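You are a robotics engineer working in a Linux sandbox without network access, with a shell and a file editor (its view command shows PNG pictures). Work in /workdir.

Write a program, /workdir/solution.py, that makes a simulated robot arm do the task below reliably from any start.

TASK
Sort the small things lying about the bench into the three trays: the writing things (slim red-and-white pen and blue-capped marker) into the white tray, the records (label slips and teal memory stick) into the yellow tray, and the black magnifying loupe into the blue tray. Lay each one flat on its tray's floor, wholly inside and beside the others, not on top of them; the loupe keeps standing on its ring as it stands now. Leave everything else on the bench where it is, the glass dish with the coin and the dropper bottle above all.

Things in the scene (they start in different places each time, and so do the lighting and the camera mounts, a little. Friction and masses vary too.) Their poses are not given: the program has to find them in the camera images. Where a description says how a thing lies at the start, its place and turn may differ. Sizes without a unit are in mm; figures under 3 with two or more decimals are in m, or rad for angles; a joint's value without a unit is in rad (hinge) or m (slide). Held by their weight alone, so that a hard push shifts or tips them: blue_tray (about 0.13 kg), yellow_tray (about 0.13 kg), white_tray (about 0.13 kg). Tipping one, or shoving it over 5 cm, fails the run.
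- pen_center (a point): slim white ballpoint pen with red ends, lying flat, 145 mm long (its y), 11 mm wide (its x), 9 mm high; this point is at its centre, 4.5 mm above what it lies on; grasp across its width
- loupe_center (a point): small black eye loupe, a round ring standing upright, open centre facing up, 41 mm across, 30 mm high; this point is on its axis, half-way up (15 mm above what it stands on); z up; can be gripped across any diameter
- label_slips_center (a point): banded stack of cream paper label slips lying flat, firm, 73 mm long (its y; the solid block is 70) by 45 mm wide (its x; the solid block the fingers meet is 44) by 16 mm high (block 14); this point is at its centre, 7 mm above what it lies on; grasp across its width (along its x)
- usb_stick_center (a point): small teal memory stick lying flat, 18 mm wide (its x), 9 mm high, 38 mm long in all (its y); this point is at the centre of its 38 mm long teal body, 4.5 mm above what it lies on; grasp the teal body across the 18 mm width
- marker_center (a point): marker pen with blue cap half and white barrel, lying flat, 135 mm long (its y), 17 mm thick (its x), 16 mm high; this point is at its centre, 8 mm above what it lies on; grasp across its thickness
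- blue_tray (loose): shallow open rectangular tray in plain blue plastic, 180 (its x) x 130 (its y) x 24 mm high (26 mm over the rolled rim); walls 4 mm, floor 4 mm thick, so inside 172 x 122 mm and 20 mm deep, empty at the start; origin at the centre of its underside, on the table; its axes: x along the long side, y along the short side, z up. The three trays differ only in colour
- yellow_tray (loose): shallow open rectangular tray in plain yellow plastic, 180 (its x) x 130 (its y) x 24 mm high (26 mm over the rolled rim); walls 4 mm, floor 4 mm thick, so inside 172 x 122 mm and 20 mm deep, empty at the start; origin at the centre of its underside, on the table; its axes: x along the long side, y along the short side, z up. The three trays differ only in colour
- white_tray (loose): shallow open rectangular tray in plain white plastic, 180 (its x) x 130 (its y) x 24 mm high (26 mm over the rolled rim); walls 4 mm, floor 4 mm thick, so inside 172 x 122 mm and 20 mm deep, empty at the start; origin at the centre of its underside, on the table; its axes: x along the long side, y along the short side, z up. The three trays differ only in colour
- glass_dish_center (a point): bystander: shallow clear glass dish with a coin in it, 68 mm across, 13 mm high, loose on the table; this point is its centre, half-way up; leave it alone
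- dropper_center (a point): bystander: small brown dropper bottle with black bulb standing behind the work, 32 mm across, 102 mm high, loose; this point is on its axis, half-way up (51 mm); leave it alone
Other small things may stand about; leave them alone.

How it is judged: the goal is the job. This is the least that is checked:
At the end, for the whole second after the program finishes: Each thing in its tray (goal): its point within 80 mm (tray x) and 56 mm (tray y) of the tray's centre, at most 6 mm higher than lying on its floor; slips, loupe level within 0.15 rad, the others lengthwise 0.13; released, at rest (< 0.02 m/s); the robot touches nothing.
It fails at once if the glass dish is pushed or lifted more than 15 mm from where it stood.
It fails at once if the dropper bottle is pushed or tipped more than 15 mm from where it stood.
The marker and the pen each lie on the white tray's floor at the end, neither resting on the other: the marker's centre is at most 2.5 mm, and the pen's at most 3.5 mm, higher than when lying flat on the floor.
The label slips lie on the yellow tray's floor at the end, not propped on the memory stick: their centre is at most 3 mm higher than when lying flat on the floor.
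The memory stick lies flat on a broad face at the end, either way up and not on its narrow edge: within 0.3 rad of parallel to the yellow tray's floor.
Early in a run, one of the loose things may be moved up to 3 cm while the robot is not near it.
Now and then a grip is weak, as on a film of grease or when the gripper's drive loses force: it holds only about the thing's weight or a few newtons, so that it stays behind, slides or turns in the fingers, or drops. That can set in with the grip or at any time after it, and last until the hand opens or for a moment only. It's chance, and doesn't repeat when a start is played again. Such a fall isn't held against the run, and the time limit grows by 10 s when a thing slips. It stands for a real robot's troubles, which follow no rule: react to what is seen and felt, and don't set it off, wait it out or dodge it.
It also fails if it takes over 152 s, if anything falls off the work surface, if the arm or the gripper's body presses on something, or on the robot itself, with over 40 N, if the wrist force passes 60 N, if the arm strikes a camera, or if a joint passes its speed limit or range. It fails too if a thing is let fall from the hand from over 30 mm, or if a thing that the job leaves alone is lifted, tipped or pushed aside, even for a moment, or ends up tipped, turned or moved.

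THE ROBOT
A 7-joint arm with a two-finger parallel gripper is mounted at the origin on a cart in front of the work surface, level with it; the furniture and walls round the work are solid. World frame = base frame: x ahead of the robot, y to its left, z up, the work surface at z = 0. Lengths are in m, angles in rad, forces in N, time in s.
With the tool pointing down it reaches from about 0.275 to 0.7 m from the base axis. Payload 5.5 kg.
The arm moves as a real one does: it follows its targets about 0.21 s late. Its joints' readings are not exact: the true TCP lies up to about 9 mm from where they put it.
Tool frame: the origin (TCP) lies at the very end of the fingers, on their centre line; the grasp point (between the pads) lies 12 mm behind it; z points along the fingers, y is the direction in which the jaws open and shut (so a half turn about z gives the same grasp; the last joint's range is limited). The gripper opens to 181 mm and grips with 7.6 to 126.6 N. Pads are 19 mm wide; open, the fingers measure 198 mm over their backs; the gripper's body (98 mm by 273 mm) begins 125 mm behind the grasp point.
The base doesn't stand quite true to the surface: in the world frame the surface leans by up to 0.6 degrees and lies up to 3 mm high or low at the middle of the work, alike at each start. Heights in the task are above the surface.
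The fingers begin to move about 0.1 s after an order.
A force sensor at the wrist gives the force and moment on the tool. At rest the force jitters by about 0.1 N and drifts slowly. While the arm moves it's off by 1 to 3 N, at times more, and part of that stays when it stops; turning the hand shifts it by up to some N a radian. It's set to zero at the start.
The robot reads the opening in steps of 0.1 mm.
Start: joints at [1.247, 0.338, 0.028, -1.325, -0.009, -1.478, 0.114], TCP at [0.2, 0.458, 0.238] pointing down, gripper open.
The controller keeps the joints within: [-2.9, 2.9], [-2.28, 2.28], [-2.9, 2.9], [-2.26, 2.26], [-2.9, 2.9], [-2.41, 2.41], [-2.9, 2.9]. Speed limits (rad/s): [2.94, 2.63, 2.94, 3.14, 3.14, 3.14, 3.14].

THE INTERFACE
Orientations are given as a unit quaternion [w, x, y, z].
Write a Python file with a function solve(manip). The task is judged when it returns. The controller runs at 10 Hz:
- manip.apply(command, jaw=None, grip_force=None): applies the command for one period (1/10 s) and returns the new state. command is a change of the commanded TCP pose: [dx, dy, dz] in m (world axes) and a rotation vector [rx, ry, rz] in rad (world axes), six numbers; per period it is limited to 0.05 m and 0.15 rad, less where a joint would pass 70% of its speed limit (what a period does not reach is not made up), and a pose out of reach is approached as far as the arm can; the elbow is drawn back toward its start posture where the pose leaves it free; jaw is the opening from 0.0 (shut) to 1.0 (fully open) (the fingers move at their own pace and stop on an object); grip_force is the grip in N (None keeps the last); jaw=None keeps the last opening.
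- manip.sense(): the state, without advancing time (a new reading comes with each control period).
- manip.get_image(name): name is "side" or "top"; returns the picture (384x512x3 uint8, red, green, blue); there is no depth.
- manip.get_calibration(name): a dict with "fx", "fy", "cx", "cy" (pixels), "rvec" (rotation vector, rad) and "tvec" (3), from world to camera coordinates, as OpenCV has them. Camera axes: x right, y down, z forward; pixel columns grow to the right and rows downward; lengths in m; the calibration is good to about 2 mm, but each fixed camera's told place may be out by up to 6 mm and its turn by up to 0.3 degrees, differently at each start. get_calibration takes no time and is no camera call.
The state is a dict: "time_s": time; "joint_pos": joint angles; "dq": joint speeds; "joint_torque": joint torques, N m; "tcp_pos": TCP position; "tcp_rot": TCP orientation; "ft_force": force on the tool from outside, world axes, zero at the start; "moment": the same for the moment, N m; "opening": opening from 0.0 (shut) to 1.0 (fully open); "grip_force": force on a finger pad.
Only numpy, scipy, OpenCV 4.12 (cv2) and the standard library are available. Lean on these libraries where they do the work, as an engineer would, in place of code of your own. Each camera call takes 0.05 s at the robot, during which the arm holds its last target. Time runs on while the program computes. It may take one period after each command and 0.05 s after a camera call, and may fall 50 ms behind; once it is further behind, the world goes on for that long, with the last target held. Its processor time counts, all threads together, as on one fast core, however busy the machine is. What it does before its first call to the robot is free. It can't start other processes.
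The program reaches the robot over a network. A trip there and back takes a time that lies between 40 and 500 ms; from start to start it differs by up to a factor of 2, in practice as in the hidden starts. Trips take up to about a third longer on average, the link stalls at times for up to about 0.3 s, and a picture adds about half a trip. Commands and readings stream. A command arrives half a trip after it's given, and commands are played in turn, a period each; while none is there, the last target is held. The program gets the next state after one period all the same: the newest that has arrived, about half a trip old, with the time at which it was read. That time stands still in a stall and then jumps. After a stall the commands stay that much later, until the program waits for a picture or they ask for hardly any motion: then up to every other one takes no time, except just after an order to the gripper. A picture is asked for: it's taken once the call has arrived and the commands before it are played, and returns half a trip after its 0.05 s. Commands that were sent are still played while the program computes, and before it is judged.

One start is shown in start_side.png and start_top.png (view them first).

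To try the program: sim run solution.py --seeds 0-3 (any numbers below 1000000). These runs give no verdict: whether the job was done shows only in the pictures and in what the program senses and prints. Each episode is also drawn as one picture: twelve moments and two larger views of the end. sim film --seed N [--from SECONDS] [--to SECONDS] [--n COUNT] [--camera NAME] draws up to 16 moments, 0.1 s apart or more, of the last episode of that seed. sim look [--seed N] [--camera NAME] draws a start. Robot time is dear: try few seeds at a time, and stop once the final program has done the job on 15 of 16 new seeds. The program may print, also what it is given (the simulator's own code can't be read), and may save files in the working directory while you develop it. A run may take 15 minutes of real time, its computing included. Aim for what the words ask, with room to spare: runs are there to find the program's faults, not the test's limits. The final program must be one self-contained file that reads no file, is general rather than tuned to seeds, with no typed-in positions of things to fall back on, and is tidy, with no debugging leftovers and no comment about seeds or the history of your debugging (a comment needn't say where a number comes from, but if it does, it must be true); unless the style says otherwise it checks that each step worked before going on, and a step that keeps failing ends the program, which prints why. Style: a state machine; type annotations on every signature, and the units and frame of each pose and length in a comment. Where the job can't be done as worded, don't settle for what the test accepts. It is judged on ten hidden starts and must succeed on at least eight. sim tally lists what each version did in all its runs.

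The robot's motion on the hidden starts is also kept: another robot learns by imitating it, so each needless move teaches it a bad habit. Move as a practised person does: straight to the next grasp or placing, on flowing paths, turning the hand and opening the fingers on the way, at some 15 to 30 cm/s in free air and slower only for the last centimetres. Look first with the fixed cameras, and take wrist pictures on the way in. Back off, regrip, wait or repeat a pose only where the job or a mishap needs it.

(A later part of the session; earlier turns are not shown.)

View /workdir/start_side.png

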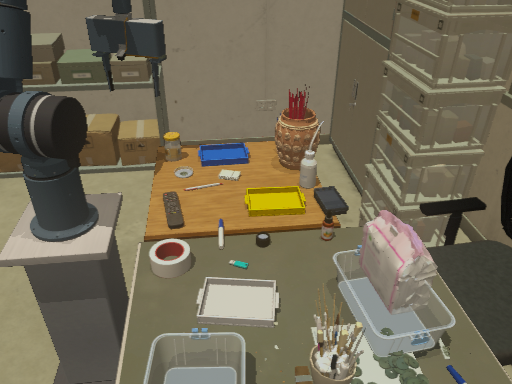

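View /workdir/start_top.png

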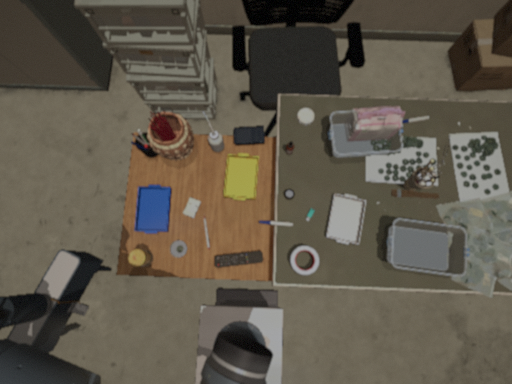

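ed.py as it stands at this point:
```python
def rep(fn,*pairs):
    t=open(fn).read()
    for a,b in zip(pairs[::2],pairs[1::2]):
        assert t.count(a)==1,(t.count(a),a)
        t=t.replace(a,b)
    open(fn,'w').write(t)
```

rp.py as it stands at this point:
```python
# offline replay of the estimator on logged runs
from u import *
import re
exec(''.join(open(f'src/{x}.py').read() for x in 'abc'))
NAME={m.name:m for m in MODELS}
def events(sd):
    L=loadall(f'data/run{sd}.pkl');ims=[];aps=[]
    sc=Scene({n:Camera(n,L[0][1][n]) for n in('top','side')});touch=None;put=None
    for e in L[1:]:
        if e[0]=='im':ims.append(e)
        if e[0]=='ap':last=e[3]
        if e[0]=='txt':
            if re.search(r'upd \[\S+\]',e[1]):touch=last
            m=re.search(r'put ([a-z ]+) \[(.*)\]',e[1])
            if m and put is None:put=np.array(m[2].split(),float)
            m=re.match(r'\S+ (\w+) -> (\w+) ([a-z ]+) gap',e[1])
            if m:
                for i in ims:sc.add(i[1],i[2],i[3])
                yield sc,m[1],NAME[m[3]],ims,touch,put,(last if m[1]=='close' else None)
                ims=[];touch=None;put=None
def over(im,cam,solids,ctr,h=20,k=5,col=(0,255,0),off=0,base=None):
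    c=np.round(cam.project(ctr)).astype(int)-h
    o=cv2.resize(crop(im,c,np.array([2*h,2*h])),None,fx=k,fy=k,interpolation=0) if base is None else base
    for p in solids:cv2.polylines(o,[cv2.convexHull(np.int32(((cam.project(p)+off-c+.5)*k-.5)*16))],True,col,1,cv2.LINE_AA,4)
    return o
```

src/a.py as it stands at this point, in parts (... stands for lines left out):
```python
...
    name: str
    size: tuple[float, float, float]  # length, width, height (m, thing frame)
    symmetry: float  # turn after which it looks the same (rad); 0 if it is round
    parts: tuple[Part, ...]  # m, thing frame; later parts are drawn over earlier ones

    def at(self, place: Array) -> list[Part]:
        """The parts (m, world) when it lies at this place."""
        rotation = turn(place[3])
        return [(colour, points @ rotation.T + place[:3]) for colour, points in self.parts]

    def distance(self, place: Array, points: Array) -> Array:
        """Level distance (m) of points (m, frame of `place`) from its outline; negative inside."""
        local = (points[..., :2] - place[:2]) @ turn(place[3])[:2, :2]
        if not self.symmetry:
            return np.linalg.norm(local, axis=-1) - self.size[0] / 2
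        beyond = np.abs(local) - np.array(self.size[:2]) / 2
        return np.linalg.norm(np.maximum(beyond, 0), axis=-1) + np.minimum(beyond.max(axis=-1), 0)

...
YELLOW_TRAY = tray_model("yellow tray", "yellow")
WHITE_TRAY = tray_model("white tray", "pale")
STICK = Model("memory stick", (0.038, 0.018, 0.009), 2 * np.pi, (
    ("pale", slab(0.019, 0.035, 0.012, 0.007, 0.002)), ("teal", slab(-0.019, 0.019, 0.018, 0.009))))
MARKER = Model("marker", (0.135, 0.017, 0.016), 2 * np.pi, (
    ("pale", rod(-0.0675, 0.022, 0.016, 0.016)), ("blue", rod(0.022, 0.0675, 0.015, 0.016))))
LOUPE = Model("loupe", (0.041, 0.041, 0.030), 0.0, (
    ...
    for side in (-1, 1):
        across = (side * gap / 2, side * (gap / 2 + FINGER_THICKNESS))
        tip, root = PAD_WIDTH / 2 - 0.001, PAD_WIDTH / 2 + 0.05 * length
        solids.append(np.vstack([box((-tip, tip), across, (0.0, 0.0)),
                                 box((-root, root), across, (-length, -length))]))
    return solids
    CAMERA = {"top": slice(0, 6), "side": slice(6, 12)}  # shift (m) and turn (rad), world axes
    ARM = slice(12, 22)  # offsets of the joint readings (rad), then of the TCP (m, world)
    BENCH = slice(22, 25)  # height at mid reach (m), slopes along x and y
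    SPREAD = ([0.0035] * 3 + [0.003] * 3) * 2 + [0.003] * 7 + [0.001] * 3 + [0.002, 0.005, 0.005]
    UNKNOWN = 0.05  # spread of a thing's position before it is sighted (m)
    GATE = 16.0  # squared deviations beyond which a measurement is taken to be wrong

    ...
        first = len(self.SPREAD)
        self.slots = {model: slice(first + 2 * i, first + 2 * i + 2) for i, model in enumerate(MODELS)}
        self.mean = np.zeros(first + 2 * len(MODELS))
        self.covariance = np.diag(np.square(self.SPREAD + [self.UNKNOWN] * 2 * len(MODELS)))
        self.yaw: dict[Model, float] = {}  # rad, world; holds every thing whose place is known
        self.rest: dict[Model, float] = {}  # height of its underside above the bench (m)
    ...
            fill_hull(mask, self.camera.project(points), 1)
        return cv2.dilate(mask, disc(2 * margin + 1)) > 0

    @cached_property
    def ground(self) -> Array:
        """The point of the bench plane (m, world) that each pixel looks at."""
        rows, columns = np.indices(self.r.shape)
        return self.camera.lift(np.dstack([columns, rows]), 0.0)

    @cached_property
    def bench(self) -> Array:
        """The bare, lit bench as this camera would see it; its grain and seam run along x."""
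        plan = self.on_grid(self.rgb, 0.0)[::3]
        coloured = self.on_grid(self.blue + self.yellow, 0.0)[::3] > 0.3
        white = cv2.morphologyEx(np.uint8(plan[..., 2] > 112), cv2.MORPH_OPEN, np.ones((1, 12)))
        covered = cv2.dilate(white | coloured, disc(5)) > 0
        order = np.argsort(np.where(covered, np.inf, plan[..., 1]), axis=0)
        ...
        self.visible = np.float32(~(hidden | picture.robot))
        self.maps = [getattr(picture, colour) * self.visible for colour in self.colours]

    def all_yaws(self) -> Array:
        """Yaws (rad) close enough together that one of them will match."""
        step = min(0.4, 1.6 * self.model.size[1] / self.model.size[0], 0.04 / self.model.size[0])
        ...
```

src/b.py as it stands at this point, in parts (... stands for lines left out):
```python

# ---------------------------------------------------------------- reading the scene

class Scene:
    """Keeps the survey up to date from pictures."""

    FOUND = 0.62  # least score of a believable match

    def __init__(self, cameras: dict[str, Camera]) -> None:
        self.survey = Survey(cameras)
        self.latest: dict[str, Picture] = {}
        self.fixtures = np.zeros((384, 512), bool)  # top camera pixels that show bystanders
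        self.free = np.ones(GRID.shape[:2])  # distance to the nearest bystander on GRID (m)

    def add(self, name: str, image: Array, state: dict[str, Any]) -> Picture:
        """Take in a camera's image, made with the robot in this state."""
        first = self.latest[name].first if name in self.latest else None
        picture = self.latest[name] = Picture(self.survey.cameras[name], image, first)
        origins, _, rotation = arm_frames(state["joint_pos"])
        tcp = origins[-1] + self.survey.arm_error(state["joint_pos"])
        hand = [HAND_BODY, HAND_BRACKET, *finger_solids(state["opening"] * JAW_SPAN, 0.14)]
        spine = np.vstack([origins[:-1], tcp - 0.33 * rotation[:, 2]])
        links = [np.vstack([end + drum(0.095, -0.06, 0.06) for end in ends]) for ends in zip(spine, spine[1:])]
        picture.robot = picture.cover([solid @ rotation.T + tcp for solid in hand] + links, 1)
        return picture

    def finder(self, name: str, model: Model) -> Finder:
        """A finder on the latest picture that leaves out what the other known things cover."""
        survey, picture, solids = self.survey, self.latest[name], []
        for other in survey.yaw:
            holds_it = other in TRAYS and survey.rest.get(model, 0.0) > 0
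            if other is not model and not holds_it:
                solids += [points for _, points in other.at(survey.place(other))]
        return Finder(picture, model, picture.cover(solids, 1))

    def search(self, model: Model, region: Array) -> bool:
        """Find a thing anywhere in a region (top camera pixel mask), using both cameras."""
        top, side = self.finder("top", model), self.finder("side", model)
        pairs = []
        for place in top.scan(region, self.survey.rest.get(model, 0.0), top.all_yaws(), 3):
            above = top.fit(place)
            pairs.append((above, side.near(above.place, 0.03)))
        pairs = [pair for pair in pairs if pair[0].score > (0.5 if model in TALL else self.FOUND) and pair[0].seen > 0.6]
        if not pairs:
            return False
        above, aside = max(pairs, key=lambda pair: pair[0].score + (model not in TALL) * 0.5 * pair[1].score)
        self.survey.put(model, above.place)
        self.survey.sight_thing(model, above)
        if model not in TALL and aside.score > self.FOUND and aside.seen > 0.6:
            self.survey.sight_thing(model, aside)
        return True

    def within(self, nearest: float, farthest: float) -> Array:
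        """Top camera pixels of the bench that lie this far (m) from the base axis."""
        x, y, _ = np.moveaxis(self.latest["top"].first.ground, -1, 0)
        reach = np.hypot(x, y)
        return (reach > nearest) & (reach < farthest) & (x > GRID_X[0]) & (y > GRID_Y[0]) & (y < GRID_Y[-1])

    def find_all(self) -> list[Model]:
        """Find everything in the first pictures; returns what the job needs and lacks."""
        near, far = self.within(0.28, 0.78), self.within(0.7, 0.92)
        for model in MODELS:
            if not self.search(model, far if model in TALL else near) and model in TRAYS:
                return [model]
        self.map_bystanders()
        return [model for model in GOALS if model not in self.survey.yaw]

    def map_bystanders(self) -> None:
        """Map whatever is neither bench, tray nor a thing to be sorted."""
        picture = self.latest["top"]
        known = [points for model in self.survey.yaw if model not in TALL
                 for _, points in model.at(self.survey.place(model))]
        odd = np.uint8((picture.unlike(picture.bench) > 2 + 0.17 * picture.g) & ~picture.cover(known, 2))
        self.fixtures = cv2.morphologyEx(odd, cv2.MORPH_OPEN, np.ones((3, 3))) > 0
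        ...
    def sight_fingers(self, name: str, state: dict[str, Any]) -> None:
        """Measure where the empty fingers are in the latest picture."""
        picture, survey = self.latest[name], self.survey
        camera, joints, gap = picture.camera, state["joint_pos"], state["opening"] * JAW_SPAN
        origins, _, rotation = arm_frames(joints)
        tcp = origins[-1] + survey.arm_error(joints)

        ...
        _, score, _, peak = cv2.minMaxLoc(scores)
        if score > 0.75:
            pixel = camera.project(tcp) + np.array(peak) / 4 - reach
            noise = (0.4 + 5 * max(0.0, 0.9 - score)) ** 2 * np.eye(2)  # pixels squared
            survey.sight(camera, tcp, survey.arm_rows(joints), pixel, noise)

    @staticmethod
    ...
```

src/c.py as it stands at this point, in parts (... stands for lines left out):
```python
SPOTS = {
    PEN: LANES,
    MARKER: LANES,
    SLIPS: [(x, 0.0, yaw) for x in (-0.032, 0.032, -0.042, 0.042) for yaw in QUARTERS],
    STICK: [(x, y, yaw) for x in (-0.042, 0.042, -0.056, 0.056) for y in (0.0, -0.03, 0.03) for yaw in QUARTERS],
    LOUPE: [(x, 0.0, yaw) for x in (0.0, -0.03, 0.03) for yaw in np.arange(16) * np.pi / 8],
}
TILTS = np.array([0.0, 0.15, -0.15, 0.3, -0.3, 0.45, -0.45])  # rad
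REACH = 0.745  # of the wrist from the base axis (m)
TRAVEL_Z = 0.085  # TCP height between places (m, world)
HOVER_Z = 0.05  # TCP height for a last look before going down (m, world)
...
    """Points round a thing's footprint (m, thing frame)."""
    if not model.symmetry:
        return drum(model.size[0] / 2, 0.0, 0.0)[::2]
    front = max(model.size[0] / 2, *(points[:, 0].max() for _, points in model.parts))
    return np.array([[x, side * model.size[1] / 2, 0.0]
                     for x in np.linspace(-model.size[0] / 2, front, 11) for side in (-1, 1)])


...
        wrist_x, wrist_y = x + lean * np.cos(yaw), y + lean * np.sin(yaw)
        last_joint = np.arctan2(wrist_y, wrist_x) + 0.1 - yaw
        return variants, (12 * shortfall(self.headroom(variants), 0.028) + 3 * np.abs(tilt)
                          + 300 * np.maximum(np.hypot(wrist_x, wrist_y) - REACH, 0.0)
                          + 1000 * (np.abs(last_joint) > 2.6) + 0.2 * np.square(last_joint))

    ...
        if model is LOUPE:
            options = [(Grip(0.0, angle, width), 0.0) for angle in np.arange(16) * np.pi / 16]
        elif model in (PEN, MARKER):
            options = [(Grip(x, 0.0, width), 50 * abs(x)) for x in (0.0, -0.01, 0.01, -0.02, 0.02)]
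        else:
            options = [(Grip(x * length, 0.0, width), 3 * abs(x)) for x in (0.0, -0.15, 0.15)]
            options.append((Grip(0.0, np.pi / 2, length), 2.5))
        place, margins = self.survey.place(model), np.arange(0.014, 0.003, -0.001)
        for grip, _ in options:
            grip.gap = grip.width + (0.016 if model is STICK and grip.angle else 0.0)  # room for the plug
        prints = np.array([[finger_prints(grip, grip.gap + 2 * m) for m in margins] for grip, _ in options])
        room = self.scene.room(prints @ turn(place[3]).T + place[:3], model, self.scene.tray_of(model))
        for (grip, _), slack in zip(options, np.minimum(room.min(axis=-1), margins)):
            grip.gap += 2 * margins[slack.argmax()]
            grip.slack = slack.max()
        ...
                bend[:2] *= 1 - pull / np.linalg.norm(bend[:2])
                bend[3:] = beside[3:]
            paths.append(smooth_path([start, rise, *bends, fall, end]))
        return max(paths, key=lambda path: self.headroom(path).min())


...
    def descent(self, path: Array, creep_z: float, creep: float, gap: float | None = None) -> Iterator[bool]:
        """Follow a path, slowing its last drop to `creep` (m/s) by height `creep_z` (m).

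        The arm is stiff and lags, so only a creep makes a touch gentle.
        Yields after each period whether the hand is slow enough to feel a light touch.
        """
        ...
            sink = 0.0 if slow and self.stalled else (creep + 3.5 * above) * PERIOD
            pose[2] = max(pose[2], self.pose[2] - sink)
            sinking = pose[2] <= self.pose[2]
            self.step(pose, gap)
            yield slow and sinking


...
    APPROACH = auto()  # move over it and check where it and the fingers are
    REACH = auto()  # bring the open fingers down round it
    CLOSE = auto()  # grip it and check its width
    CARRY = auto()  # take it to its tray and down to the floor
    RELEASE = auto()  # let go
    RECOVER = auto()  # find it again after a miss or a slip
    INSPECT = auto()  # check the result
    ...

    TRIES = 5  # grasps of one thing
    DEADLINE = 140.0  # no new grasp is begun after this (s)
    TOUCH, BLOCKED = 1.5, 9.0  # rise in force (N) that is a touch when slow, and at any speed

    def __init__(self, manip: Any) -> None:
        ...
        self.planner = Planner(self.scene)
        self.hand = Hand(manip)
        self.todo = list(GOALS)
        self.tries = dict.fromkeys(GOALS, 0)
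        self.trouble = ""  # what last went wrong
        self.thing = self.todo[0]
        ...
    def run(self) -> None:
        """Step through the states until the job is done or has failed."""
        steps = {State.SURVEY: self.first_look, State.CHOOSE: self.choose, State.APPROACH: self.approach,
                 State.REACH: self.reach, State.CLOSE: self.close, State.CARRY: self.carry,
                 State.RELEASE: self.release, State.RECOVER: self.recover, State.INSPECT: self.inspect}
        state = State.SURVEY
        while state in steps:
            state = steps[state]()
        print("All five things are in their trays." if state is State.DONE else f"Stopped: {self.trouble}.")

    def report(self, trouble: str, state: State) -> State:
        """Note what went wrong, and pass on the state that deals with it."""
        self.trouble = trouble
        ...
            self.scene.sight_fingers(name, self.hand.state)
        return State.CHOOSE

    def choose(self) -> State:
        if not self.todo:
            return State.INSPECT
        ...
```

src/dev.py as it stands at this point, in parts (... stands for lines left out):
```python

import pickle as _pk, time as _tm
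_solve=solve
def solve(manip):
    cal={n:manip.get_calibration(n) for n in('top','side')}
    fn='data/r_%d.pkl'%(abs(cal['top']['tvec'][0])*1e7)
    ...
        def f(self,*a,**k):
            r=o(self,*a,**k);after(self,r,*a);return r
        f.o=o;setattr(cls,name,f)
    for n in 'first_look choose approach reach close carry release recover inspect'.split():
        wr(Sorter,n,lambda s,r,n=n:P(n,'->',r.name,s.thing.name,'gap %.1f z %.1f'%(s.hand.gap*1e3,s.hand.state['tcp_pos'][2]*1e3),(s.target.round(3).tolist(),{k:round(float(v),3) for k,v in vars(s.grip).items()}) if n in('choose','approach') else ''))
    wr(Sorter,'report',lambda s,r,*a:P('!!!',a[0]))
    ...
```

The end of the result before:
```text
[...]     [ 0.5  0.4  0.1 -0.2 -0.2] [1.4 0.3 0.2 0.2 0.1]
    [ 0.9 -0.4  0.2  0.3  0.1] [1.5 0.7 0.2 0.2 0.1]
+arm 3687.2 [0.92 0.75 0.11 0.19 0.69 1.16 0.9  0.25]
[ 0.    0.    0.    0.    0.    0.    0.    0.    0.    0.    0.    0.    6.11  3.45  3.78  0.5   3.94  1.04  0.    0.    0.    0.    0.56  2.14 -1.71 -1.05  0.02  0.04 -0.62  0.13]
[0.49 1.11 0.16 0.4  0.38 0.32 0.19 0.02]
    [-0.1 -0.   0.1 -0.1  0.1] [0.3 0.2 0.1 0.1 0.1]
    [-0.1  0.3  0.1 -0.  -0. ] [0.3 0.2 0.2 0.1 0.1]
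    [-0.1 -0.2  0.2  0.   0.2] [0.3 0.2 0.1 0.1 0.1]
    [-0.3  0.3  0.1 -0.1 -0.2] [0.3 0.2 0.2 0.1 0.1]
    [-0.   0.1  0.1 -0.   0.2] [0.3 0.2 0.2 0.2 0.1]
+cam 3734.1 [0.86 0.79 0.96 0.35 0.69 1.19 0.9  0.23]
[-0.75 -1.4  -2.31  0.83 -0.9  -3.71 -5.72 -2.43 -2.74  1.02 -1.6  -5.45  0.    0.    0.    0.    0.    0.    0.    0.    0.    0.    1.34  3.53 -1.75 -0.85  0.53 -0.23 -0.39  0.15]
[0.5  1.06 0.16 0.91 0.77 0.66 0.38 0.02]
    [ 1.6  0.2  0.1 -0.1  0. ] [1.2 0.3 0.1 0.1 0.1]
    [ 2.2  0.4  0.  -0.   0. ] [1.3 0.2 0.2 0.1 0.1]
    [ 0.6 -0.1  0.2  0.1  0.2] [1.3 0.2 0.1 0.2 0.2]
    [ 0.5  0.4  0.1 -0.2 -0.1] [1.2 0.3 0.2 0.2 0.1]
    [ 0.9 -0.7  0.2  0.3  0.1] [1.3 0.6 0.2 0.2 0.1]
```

```bash
cd /workdir; python3 - <<'E'
from ed import rep
import re
rep('src/a.py',
'''    parts: tuple[Part, ...]  # m, thing frame; later parts are drawn over earlier ones
''','''    parts: tuple[Part, ...]  # m, thing frame; later parts are drawn over earlier ones
    nose: float = 0.0  # how far a part sticks out beyond that length, along +x (m)
''',
'''    def distance(self, place''','''    def solids(self, place: Array) -> list[Array]:
        """The parts' corner points (m, world) when it lies at this place."""
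        return [points for _, points in self.at(place)]

    def distance(self, place''',
'beyond = np.abs(local) - np.array(self.size[:2]) / 2','beyond = np.abs(local - (self.nose / 2, 0.0)) - ((self.size[0] + self.nose) / 2, self.size[1] / 2)',
'''0.007, 0.002)), ("teal", slab(-0.019, 0.019, 0.018, 0.009))))''','''0.007, 0.002)),
    ("teal", slab(-0.019, 0.019, 0.018, 0.009))), nose=0.016)''',
'box((-tip, tip), across, (0.0, 0.0))','box((-tip, tip), across, (-0.0015, -0.0015))',
'''    SPREAD = ([0.0035] * 3 + [0.003] * 3) * 2 + [0.003] * 7 + [0.001] * 3 + [0.002, 0.005, 0.005]
''','''    SPREAD = ([0.0035] * 3 + [0.0027] * 3) * 2 + [0.0025] * 7 + [0.0005] * 3 + [0.001, 0.002, 0.002]
    # Starting values, fitted to touches and pictures of this arm on this bench.
    JOINT_OFFSETS = (0.0061, 0.0035, 0.0038, 0.0005, 0.0039, 0.0010, 0.0)  # rad
    BENCH_PLANE = (0.0006, 0.0021, -0.0017)  # as BENCH
''','''        self.covariance = np.diag(''','''        self.mean[self.ARM][:7] = self.JOINT_OFFSETS
        self.mean[self.BENCH] = self.BENCH_PLANE
        self.covariance = np.diag(''',
'''    @cached_property
    def pale(''','''    @cached_property
    def streak(self) -> Array:
        """Narrow, slightly darker bands: all that shows of a white thing on a white floor."""
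        return ramp(cv2.morphologyEx(np.log(self.g), cv2.MORPH_BLACKHAT, disc(7)), 0.03, 0.11) * (1 - self.blue)

    @cached_property
    def pale(''',
'''    def all_yaws(''','''    def against_white(self, floor: Array) -> None:
        """Take these pixels (a mask) to have the white tray's floor behind them."""
        pale = self.colours.index("pale")
        self.maps[pale] = np.where(floor, self.picture.streak * self.visible, self.maps[pale])

    def all_yaws(''')
b=open('src/b.py').read()
i=b.index('    def within(');j=b.index('class Scene:')
b=b[:j]+'''class Scene:
    """Keeps the survey up to date from pictures."""

    FOUND = 0.62  # least score of a believable match
    PICTURE_AGE = 0.13  # how much older a picture is than the state that follows it (s)

    def __init__(self, cameras: dict[str, Camera]) -> None:
        self.survey = Survey(cameras)
        self.latest: dict[str, Picture] = {}
        self.fixed_in: dict[Model, Picture] = {}  # the side picture from when each thing was located
        self.fixtures = np.zeros((384, 512), bool)  # top camera pixels that show bystanders
        self.free = np.ones(GRID.shape[:2])  # distance to the nearest bystander on GRID (m)

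    def add(self, name: str, image: Array, state: dict[str, Any]) -> None:
        """Take in a camera's image and the robot's state just after it."""
        first = self.latest[name].first if name in self.latest else None
        picture = self.latest[name] = Picture(self.survey.cameras[name], image, first)
        origins, _, rotation = arm_frames(state["joint_pos"] - self.PICTURE_AGE * state["dq"])
        tcp = origins[-1] + self.survey.arm_error(state["joint_pos"])
        hand = [HAND_BODY, HAND_BRACKET, *finger_solids(state["opening"] * JAW_SPAN, 0.14)]
        spine = np.vstack([origins[:-1], tcp - 0.33 * rotation[:, 2]])
        links = [np.vstack([end + drum(0.095, -0.06, 0.06) for end in ends]) for ends in zip(spine, spine[1:])]
        picture.robot = picture.cover([solid @ rotation.T + tcp for solid in hand] + links, 1)

    def finder(self, name: str, model: Model) -> Finder:
        """A finder on the latest picture that leaves out what the other known things cover."""
        survey, picture = self.survey, self.latest[name]
        in_tray = survey.rest.get(model, 0.0) > 0
        others = [other for other in survey.yaw if other is not model and not (in_tray and other in TRAYS)]
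        hidden = picture.cover([solid for other in others for solid in other.solids(survey.place(other))], 1)
        if name == "top":
            hidden |= self.fixtures
        if not in_tray:
            return Finder(picture, model, hidden)
        place = survey.place(WHITE_TRAY)
        floor, mouth = [picture.cover([slab(-0.082, 0.082, 0.114, z, z) @ turn(place[3]).T + place[:3]], 0)
                        for z in (TRAY_FLOOR, WHITE_TRAY.size[2])]
        walls = picture.cover(WHITE_TRAY.solids(place), 1) & ~(floor & mouth)
        finder = Finder(picture, model, hidden | walls)
        finder.against_white(floor & mouth)
        return finder

    def fix(self, model: Model, match: Match) -> None:
        """Take a thing to be where it was matched."""
        self.survey.put(model, match.place)
        self.survey.sight_thing(model, match)
        self.fixed_in[model] = self.latest["side"]

    def search(self, model: Model, region: Array, least: float) -> bool:
        """Find a thing anywhere in a region (top camera pixel mask) with at least this score."""
        top, side = self.finder("top", model), self.finder("side", model)
        matches = [top.fit(place) for place in top.scan(region, self.survey.rest.get(model, 0.0), top.all_yaws(), 3)]
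        pairs = [(above, side.near(above.place, 0.03)) for above in matches if above.score > least and above.seen > 0.6]
        if not pairs:
            return False
        above, aside = max(pairs, key=lambda pair: pair[0].score + (model not in TALL) * 0.5 * pair[1].score)
        self.fix(model, above)
        if model not in TALL and aside.score > self.FOUND and aside.seen > 0.6:
            self.survey.sight_thing(model, aside)
        return True

'''+b[i:]
open('src/b.py','w').write(b)
rep('src/b.py','''            if not self.search(model, far if model in TALL else near) and model in TRAYS:''',
'''            found = self.search(model, far, 0.5) if model in TALL else self.search(model, near, self.FOUND)
            if not found and model in TRAYS:''',
'''        known = [points for model in self.survey.yaw if model not in TALL
                 for _, points in model.at(self.survey.place(model))]''','''        known = [solid for model in self.survey.yaw if model not in TALL
                 for solid in model.solids(self.survey.place(model))]''',
'''        camera, joints, gap = picture.camera, state["joint_pos"], state["opening"] * JAW_SPAN
''','''        camera, gap = picture.camera, state["opening"] * JAW_SPAN
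        joints = state["joint_pos"] - self.PICTURE_AGE * state["dq"]
''','noise = (0.4 + 5 * max(0.0, 0.9 - score)) ** 2 * np.eye(2)  # pixels squared',
'''spread = np.array((1.0, 1.0) if name == "top" else (0.35, 0.6)) + 5 * max(0.0, 0.9 - score)  # pixels''','survey.arm_rows(joints), pixel, noise)','survey.arm_rows(joints), pixel, np.diag(spread ** 2))')
c=open('src/c.py').read()
c='''
    def is_unmoved(self, model: Model) -> bool | None:
        """Whether the side camera sees a thing's edges where they were; None if it is hidden."""
        now, then, place = self.latest["side"], self.fixed_in[model], self.survey.place(model)
        reach = 12  # pixels
        shape = now.cover(model.solids(place), 1)
        shown = shape & ~now.robot & ~then.robot
        if shown.sum() < 0.4 * shape.sum():
            return None
        corner, size = now.window(model.at(place), reach + 2)
        weight = crop(np.float32(shown), corner + reach, size - 2 * reach)[..., None]
        scores, power = 0.0, 0.0
        for order in ((1, 0), (0, 1)):
            old, new = [np.tanh(cv2.Sobel(np.log(crop(picture.rgb, corner, size) + 20), -1, *order))
                        for picture in (then, now)]
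            old = old[reach:-reach, reach:-reach] * weight
            scores, power = scores + cv2.matchTemplate(new, old, cv2.TM_CCORR), power + np.vdot(old, old)
        return bool(scores[reach, reach] >= max(scores.max(), 0.4 * power))

    def relocate(self, model: Model, name: str) -> bool:
        """Find a thing that may have moved a little in one camera's latest picture."""
        swing = 0.0 if not model.symmetry else 0.13 if model in TRAYS else 0.39
        match = self.finder(name, model).near(self.survey.place(model), 0.045, swing)
        found = match.score > self.FOUND and match.seen > (0.85 if name == "top" else 0.5)
        if found:
            self.fix(model, match)
        return found

    def forget(self, model: Model) -> None:
        """Take a thing to be lost: it could be anywhere, even in a tray."""
        self.survey.yaw.pop(model, None)
        self.survey.rest[model] = TRAY_FLOOR

    def find_beside(self, model: Model, spot: Array) -> bool:
        """Find a lost thing close to a spot (m, world) with the side camera."""
        finder = self.finder("side", model)
        region = finder.picture.cover([drum(0.035, 0.0, 0.0) + spot], 0)
        for place in finder.scan(region, spot[2], finder.all_yaws(), 1):
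            match = finder.fit(place)
            if match.score > 0.74 and match.seen > 0.8:
                self.fix(model, match)
                return True
        return False

    def find_anywhere(self, model: Model) -> bool:
        """Find a lost thing wherever it lies; white things match less well in the white tray."""
        white = self.latest["top"].cover(WHITE_TRAY.solids(self.survey.place(WHITE_TRAY)), 0)
        return self.search(model, self.within(0.27, 0.8), 0.7) or self.search(model, white, 0.55)

'''+c[c.index('    def room('):]
i=c.index('    def choose(');j=c.index('def solve(')
c=c[:i]+'''    def keep_track(self, models: list[Model]) -> list[Model]:
        """Check these things in the latest side picture and follow them; returns those confirmed."""
        verdicts = {model: self.scene.is_unmoved(model) for model in models}
        moved = [model for model in models if verdicts[model] is False]
        if moved:
            self.look("top")
        for model in moved:
            verdicts[model] = self.scene.relocate(model, "top") or self.scene.relocate(model, "side")
        return [model for model in models if verdicts[model]]

    def choose(self) -> State:
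        if not self.todo:
            return State.INSPECT
        retry = self.thing in self.todo and self.tries[self.thing] in (1, 2)
        if not retry:
            self.thing = self.planner.next_thing(self.todo, self.hand.pose)
        self.tries[self.thing] += 1
        if self.tries[self.thing] > self.TRIES or self.hand.state["time_s"] > self.DEADLINE:
            self.rise(TRAVEL_Z)
            return self.report(f"no tries or time left for the {self.thing.name} ({self.trouble})", State.FAILED)
        self.grip, self.target = self.planner.grasp(self.thing, self.hand.pose)
        certain = self.thing in self.confirmed and self.grip.slack > 0.009 and not self.unsettled
        return State.REACH if certain else State.APPROACH

    def approach(self) -> State:
        hand, (hover, _) = self.hand, self.aim()
        hover[2] = HOVER_Z
        for pose in self.planner.path(hand.pose, hover)[:-1]:
            hand.step(pose, self.grip.gap if hand.is_up else None)
        self.look("side")
        self.scene.sight_fingers("side", hand.state)
        if self.scene.is_unmoved(self.thing) is False and not self.scene.relocate(self.thing, "side"):
            return self.report(f"the {self.thing.name} is not where it was", State.RECOVER)
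        self.keep_track([model for model in (*TRAYS, *self.todo) if model is not self.thing])
        self.grip, self.target = self.planner.grasp(self.thing, hand.pose)
        return State.REACH

    def reach(self) -> State:
        hand, survey, (end, row) = self.hand, self.survey, self.aim()
        base = survey.rest[self.thing] + PAD_WIDTH / 2 * abs(np.sin(self.grip.tilt))
        touch_z, doubt = row @ survey.mean + base, np.hypot(survey.spread(row), 0.0003)
        wanted, most = TIP_HEIGHT[self.thing]
        stages = [(touch_z + 3 * doubt + 0.0015, touch_z + min(wanted, most - 2.5 * doubt))]  # creep from, to
        if self.grip.slack < 0.004:  # the fingers may meet a tray's rim
            rim_z = row @ survey.mean + WHITE_TRAY.size[2]
            stages.insert(0, (rim_z + 0.002, rim_z - 0.006))
        for creep_z, end[2] in stages:
            for slow in hand.descent(self.planner.path(hand.pose, end), creep_z, 0.0025, self.grip.gap):
                if hand.is_over(end) and hand.push > (self.TOUCH if slow else self.BLOCKED):
                    z = hand.z
                    hand.step_z(z + wanted + 0.007)  # one long step frees the joints from their friction
                    if z > touch_z + 0.007:
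                        return self.report(f"the fingers met something by the {self.thing.name}", State.RECOVER)
                    survey.update(np.array([z - touch_z]), row[None], np.eye(1) * 0.0003 ** 2)
                    hand.step_z(z + wanted)
                    return State.CLOSE
        return State.CLOSE

    def close(self) -> State:
        hand = self.hand
        hand.step(hand.pose, 0.0)
        self.look("side")
        self.keep_track([GOALS[self.thing]])
        for _ in range(15):
            before = hand.gap
            hand.step(hand.pose)
            gripping = hand.state["grip_force"] > 0.7 * GRIP_FORCE and hand.gap < self.grip.width + 0.003
            stopped = not hand.stalled and abs(hand.gap - before) < 0.0003 and hand.gap < self.grip.gap - 0.002
            if gripping or stopped:
                break
        if not 0.6 * self.grip.width < hand.gap < self.grip.width + 0.008:
            return self.report(f"the jaws closed to {hand.gap * 1000:.0f} mm on the {self.thing.name}", State.RECOVER)
        self.grip.width = max(hand.gap, self.grip.width - 0.002)
        self.held_z = hand.z - self.survey.rest[self.thing]
        self.held_row = self.surface_row(hand.state["joint_pos"], self.target)
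        self.spot, self.target = self.planner.laying(self.thing, self.grip, hand.pose)
        far = np.linalg.norm(self.target[:2] - hand.pose[:2]) > 0.2
        return State.CARRY if self.unsettled and far else State.LAY

    def carry(self) -> State:
        hand, (hover, _) = self.hand, self.aim()
        hover[2] = HOVER_Z + self.held_z
        for pose in self.planner.path(hand.pose, hover)[:-1]:
            hand.step(pose)
            if not self.holding:
                return self.report(f"the {self.thing.name} slipped out", State.RECOVER)
        self.look("side")
        self.keep_track([GOALS[self.thing]])
        self.spot, self.target = self.planner.laying(self.thing, self.grip, hand.pose)
        return State.LAY

    def lay(self) -> State:
        hand, survey, (end, row) = self.hand, self.survey, self.aim()
        row -= self.held_row
        touch_z, doubt = self.held_z + TRAY_FLOOR + row @ survey.mean, np.hypot(survey.spread(row), 0.0003)
        # A thing that reaches below the fingertips slides between them, which softens the touch.
        give = self.held_z - self.held_row @ survey.mean - 2 * survey.spread(self.held_row)  # m
        give = np.clip(give - PAD_WIDTH / 2 * abs(np.sin(self.grip.tilt)), 0.0, 0.003)
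        end[2] = touch_z - 3 * doubt - 0.004
        creep_z = touch_z + max(3 * doubt - give / 2, 0.0015)
        for slow in hand.descent(self.planner.path(hand.pose, end), creep_z, 0.003 + give):
            if not self.holding:
                return self.report(f"the {self.thing.name} slipped out", State.RECOVER)
            if hand.is_over(end) and hand.push > (self.TOUCH if slow else self.BLOCKED):
                if hand.z > touch_z + 0.012:
                    return self.balk()
                survey.update(np.array([hand.z - touch_z]), row[None], np.eye(1) * 0.0012 ** 2)
                break
        return State.RELEASE

    def balk(self) -> State:
        """The thing in the hand has met something above the floor: lift it and measure the tray anew."""
        tray = GOALS[self.thing]
        self.tries[self.thing] += 1
        self.hand.step_z(self.hand.z + 0.015)
        self.rise(TRAVEL_Z)
        self.look("side")
        self.scene.relocate(tray, "side")
        self.spot, self.target = self.planner.laying(self.thing, self.grip, self.hand.pose)
        return self.report(f"the {self.thing.name} does not go down into the {tray.name}",
                           State.LAY if self.tries[self.thing] <= self.TRIES else State.FAILED)

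    def release(self) -> State:
        hand = self.hand
        hand.step_z(hand.z + 0.001, self.grip.release_gap)
        self.survey.put(self.thing, self.spot)
        self.todo.remove(self.thing)
        if self.todo:
            self.look("side")
            self.confirmed = self.keep_track([*(tray for tray in TRAYS if tray is not GOALS[self.thing]), *self.todo])
        for _ in range(20):
            if hand.gap > self.grip.width + 0.003:
                return State.CHOOSE
            hand.step(hand.pose)
        return self.report("the jaws do not open", State.FAILED)

    def recover(self) -> State:
        hand, scene, thing = self.hand, self.scene, self.thing
        spot = self.survey.place(thing)[:3]
        scene.forget(thing)
        for _ in range(3):
            hand.step(hand.pose, self.grip.release_gap)
        self.rise(TRAVEL_Z)
        self.look("side")
        found = scene.find_beside(thing, spot)
        if not found:
            self.look("top")
            found = scene.find_anywhere(thing)
        bearing = np.arctan2(hand.pose[1], hand.pose[0])
        for swing in (0.6, 1.2):  # swing the arm out of the top camera's view
            if found:
                break
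            angle = bearing - np.copysign(swing, bearing)
            aside = np.r_[0.45 * np.cos(angle), 0.45 * np.sin(angle), 0.15, hand.pose[3] + angle - bearing, 0.0]
            for pose in self.planner.path(hand.pose, aside):
                hand.step(pose)
            self.look("side", "top")
            found = scene.find_anywhere(thing)
        if not found:
            return self.report(f"cannot find the {thing.name} again ({self.trouble})", State.FAILED)
        self.confirmed = [thing]
        if scene.is_sorted(thing):
            self.todo.remove(thing)
        return State.CHOOSE

    def inspect(self) -> State:
        self.rise(TRAVEL_Z)
        self.look("side", "top")
        for model in GOALS:
            laid = self.survey.place(model)
            self.scene.forget(model)
            if not self.scene.search(model, self.scene.within(0.27, 0.8), 0.8):
                self.survey.put(model, laid)  # hidden or faint, and nowhere else: it is where it was laid
            elif not self.scene.is_sorted(model):
                self.todo.append(model)
                return self.report(f"the {model.name} is not well inside its tray", State.CHOOSE)
        return State.DONE


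'''+c[j:]
open('src/c.py','w').write(c)
rep('src/c.py',
'''    front = max(model.size[0] / 2, *(points[:, 0].max() for _, points in model.parts))
''','','np.linspace(-model.size[0] / 2, front, 11)','np.linspace(-model.size[0] / 2, model.size[0] / 2 + model.nose, 11)',
'(0.016 if model is STICK and grip.angle else 0.0)  # room for the plug','(2 * model.nose if grip.angle else 0.0)',
'(0.0, -0.01, 0.01, -0.02, 0.02)]','(0.0, -0.01, 0.01, -0.02, 0.02, -0.04, 0.04)]',
'''        for (grip, _), slack in zip(options, np.minimum(room.min(axis=-1), margins)):''',
'''        swept = np.minimum.accumulate(room.min(axis=-1), axis=-1)  # least room from there to the thing
        for (grip, _), slack in zip(options, np.minimum(swept, margins)):''',
'np.arange(0.014, 0.003, -0.001)','np.linspace(0.003, 0.014, 12)',
'(-0.032, 0.032, -0.042, 0.042)','(-0.034, 0.034, -0.042, 0.042)','(-0.042, 0.042, -0.056, 0.056)','(-0.038, 0.038, -0.052, 0.052)',
'REACH = 0.745','REACH = 0.71','+ 300 * np.maximum','+ 100 * np.maximum',
'''    @property
    def push(''','''    @property
    def z(self) -> float:
        """Height of the TCP as read (m, world)."""
        return self.state["tcp_pos"][2]

    @property
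    def is_up(self) -> bool:
        """Whether the fingers are above the trays, and so free to open."""
        return self.z > 0.03

    def is_over(self, pose: Array) -> bool:
        """Whether the hand has arrived over a hand pose, and is lower than it travels."""
        return np.linalg.norm(self.state["tcp_pos"][:2] - pose[:2]) < 0.02 and self.z < TRAVEL_Z

    @property
    def push(''',
'            self.step(pose, gap)\n            yield','            self.step(pose, gap if self.is_up else None)\n            yield',
'''        The arm is stiff and lags''','''        The jaws go to `gap` (m) on the way. The arm is stiff and lags''',
'''    CARRY = auto()  # take it to its tray and down to the floor
''','''    CARRY = auto()  # take it over its tray and check that the tray is still there
    LAY = auto()  # bring it down until it touches the tray's floor
''','''State.CARRY: self.carry,
''','''State.CARRY: self.carry, State.LAY: self.lay,
''','''        self.tries = dict''','''        self.confirmed: list[Model] = []  # seen at their known places since the last grasp
        self.tries = dict''',
'''    def report(self''','''    @property
    def unsettled(self) -> bool:
        """Whether it is early enough in the run for things to be moved at any moment."""
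        return self.hand.state["time_s"] < self.SETTLED

    @property
    def holding(self) -> bool:
        """Whether the thing still keeps the jaws apart."""
        return self.hand.gap > 0.4 * self.grip.width

    def report(self''','''    TOUCH, BLOCKED''','''    SETTLED = 24.0  # from then on, one look before setting off is enough (s)
    TOUCH, BLOCKED''',
'''        return max(paths, key=lambda path: self.headroom(path).min())''','''        path = max(paths, key=lambda path: self.headroom(path).min())
        return path[1:] if distance < 0.01 else path  # from just above, the hand is still under way''')
E
sed -i 's/close carry release/close carry lay release/; s/^    wr(Survey,.put.*/    wr(Scene,"fix",lambda s,r,m,ma:manip.sense()["time_s"]>2.5 and P("  FIX",m.name,ma.camera.name,ma.place.round(3).tolist(),round(ma.score,2),round(ma.seen,2)))\n    wr(Scene,"is_unmoved",lambda s,r,m:r is False and P("  MOVED",m.name,s.survey.place(m).round(3).tolist()))\n&/' src/dev.py
cat > t4.py <<'E'
from rp import *
import sys
of=Scene.fix;last=[None]
def fx(s,m,ma):last[0]=ma;of(s,m,ma)
Scene.fix=fx
for sd in sys.argv[1:]:
    done=set()
    for sc,st,m,ims,touch,put,_ in events(sd):
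        sv=sc.survey
        if st=='first_look':sc.find_all()
        if st in('first_look','approach'):
            for _,n,im,s in ims[:2 if st=='first_look' else 1]:sc.sight_fingers(n,s)
        if st=='reach':done.add(m)
        if st=='release':sv.put(m,put)
        if st in('approach','close','release'):
            for k in (*TRAYS,*GOALS):
                if k not in done and sc.is_unmoved(k) is False:
                    p=sv.place(k);print(sd,ims[0][3]['time_s'],st,m.name,'moved',k.name,sc.relocate(k,'side'),(sv.place(k)-p).round(3))
        if st=='inspect':
            for k in GOALS:
                p=sv.place(k);sc.forget(k);f=sc.search(k,sc.within(.27,.8),.3)
                o=f'{last[0].score:.2f} seen {last[0].seen:.2f} {((sv.place(k)-p)[:2]*1e3).round(1)} {wrap(sv.place(k)[3]-p[3],k.symmetry or 1e-9):.2f} {sc.is_sorted(k)}' if f else '-'
                sc.forget(k);r=sc.latest['top'].robot.copy();hid=r[sc.latest['top'].cover(k.solids(p),0)].mean();sc.latest['top'].robot|=sc.latest['top'].cover(k.solids(p),3)
                f=sc.search(k,sc.within(.27,.8),.3);sc.latest['top'].robot=r
                print(sd,k.name,'hid %.1f'%hid,o,'| false',f and (round(last[0].score,2),last[0].place[:2].round(2),sc.tray_of(k) and sc.tray_of(k).name));sv.put(k,p)
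E
export OMP_NUM_THREADS=1; python3 t4.py 0 1 2 3 12
python3 - <<'E'
from rp import *
o=[]
for s in (11,2,6,15):
    d=load(s);p=Picture(Camera('top',d['top_cal']),d['top'][0],None)
    o.append(cv2.resize(np.hstack([d['top'][0][90:200,140:400],np.dstack([np.uint8(p.bright*255)]*3)[90:200,140:400]]),None,fx=3,fy=3))
save('m.png',np.vstack(o))
E
```

View /workdir/m.png

```text
0 15.775 approach memory stick moved memory stick True [-0.001 -0.001  0.    -0.039]
0 34.8167 approach label slips moved label slips True [-0.001 -0.001 -0.    -0.004]
0 memory stick hid 0.0 0.69 seen 1.00 [-0.   0.9] -0.09 True | false False
0 marker hid 1.0 0.51 seen 0.96 [  76.9 -882.6] -3.13 False | false (0.51, array([ 0.59, -0.47]), None)
0 loupe hid 0.0 0.71 seen 1.00 [ 4.  -0.5] 0.00 True | false (0.55, array([0.44, 0.3 ]), None)
0 label slips hid 0.0 0.97 seen 1.00 [-1.   2.7] 0.03 True | false False
0 pen hid 1.0 0.47 seen 0.85 [-101.9 -948.6] 0.16 False | false (0.48, array([ 0.38, -0.57]), None)
1 17.7667 close label slips moved white tray True [ 0.001 -0.003  0.     0.003]
1 27.5 approach memory stick moved yellow tray True [-0.002 -0.002  0.    -0.027]
1 41.65 close loupe moved marker True [-0.001 -0.002  0.     0.011]
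1 45.1167 release loupe moved marker True [ 0.     0.005 -0.    -0.01 ]
1 memory stick hid 0.0 0.67 seen 1.00 [0.8 0.5] 0.06 True | false (0.31, array([ 0.6 , -0.52]), None)
1 marker hid 0.9 0.68 seen 0.71 [-295.3 -525.5] -0.09 False | false (0.68, array([ 0.27, -0.11]), None)
1 loupe hid 0.0 0.77 seen 1.00 [1.3 2.4] 0.00 True | false (0.54, array([ 0.33, -0.55]), None)
1 label slips hid 0.0 0.97 seen 1.00 [0.9 0.9] -0.06 True | false (0.42, array([ 0.35, -0.11]), None)
1 pen hid 0.6 0.80 seen 0.97 [ 207.6 -484.3] 0.00 False | false (0.8, array([ 0.78, -0.11]), None)
2 3.8083 approach marker moved blue tray True [ 0.009  0.03  -0.     0.014]
2 memory stick hid 0.0 0.60 seen 0.90 [-4.5 -1.6] -0.10 False | false (0.5, array([ 0.57, -0.51]), None)
2 marker hid 0.0 0.67 seen 0.83 [ 51.6 -12.5] -3.07 False | false False
2 loupe hid 0.9 0.52 seen 1.00 [  13.5 -255.8] 0.00 False | false (0.52, array([0.63, 0.09]), None)
2 label slips hid 0.0 0.95 seen 0.97 [-1.  -2.9] 0.04 True | false False
2 pen hid 0.0 0.88 seen 0.83 [-20.   -0.1] -0.00 False | false False
3 14.6167 release marker moved pen True [-0.021  0.003 -0.     0.003]
3 17.0833 approach memory stick moved memory stick True [-0.001 -0.002  0.     0.068]
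3 27.8333 approach label slips moved label slips False [0. 0. 0. 0.]
3 45.775 release loupe moved pen True [ 0.001 -0.001  0.    -0.01 ]
3 memory stick hid 0.0 0.70 seen 0.93 [1.8 3.2] -0.03 True | false False
3 marker hid 0.5 0.51 seen 0.72 [ 225.1 -345.3] -3.08 False | false (0.55, array([0.78, 0.06]), None)
3 loupe hid 0.0 0.77 seen 1.00 [3.8 2.3] 0.00 True | false (0.53, array([0.57, 0.23]), None)
3 label slips hid 0.0 0.97 seen 0.99 [3.3 1.4] 0.01 True | false (0.34, array([ 0.78, -0.11]), None)
3 pen hid 0.9 0.66 seen 1.00 [ 250.1 -474.7] 0.03 False | false (0.66, array([ 0.8 , -0.12]), None)
12 4.025 approach marker moved loupe True [0.02  0.007 0.    0.   ]
12 25.2667 approach loupe moved yellow tray True [-0.003 -0.006  0.     0.037]
12 memory stick hid 0.0 0.71 seen 0.98 [-0.6 -3.3] -0.00 True | false False
12 marker hid 0.7 0.52 seen 1.00 [ -85.6 -781.5] 1.94 False | false (0.52, array([ 0.48, -0.55]), None)
12 loupe hid 0.0 0.72 seen 1.00 [2.2 1.6] 0.00 True | false (0.42, array([ 0.8 , -0.12]), None)
12 label slips hid 0.0 0.97 seen 0.98 [1.8 2. ] 0.00 True | false (0.46, array([ 0.49, -0.62]), None)
12 pen hid 1.0 0.68 seen 1.00 [ 243.8 -394.8] -0.02 False | false (0.68, array([ 0.81, -0.12]), None)
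```

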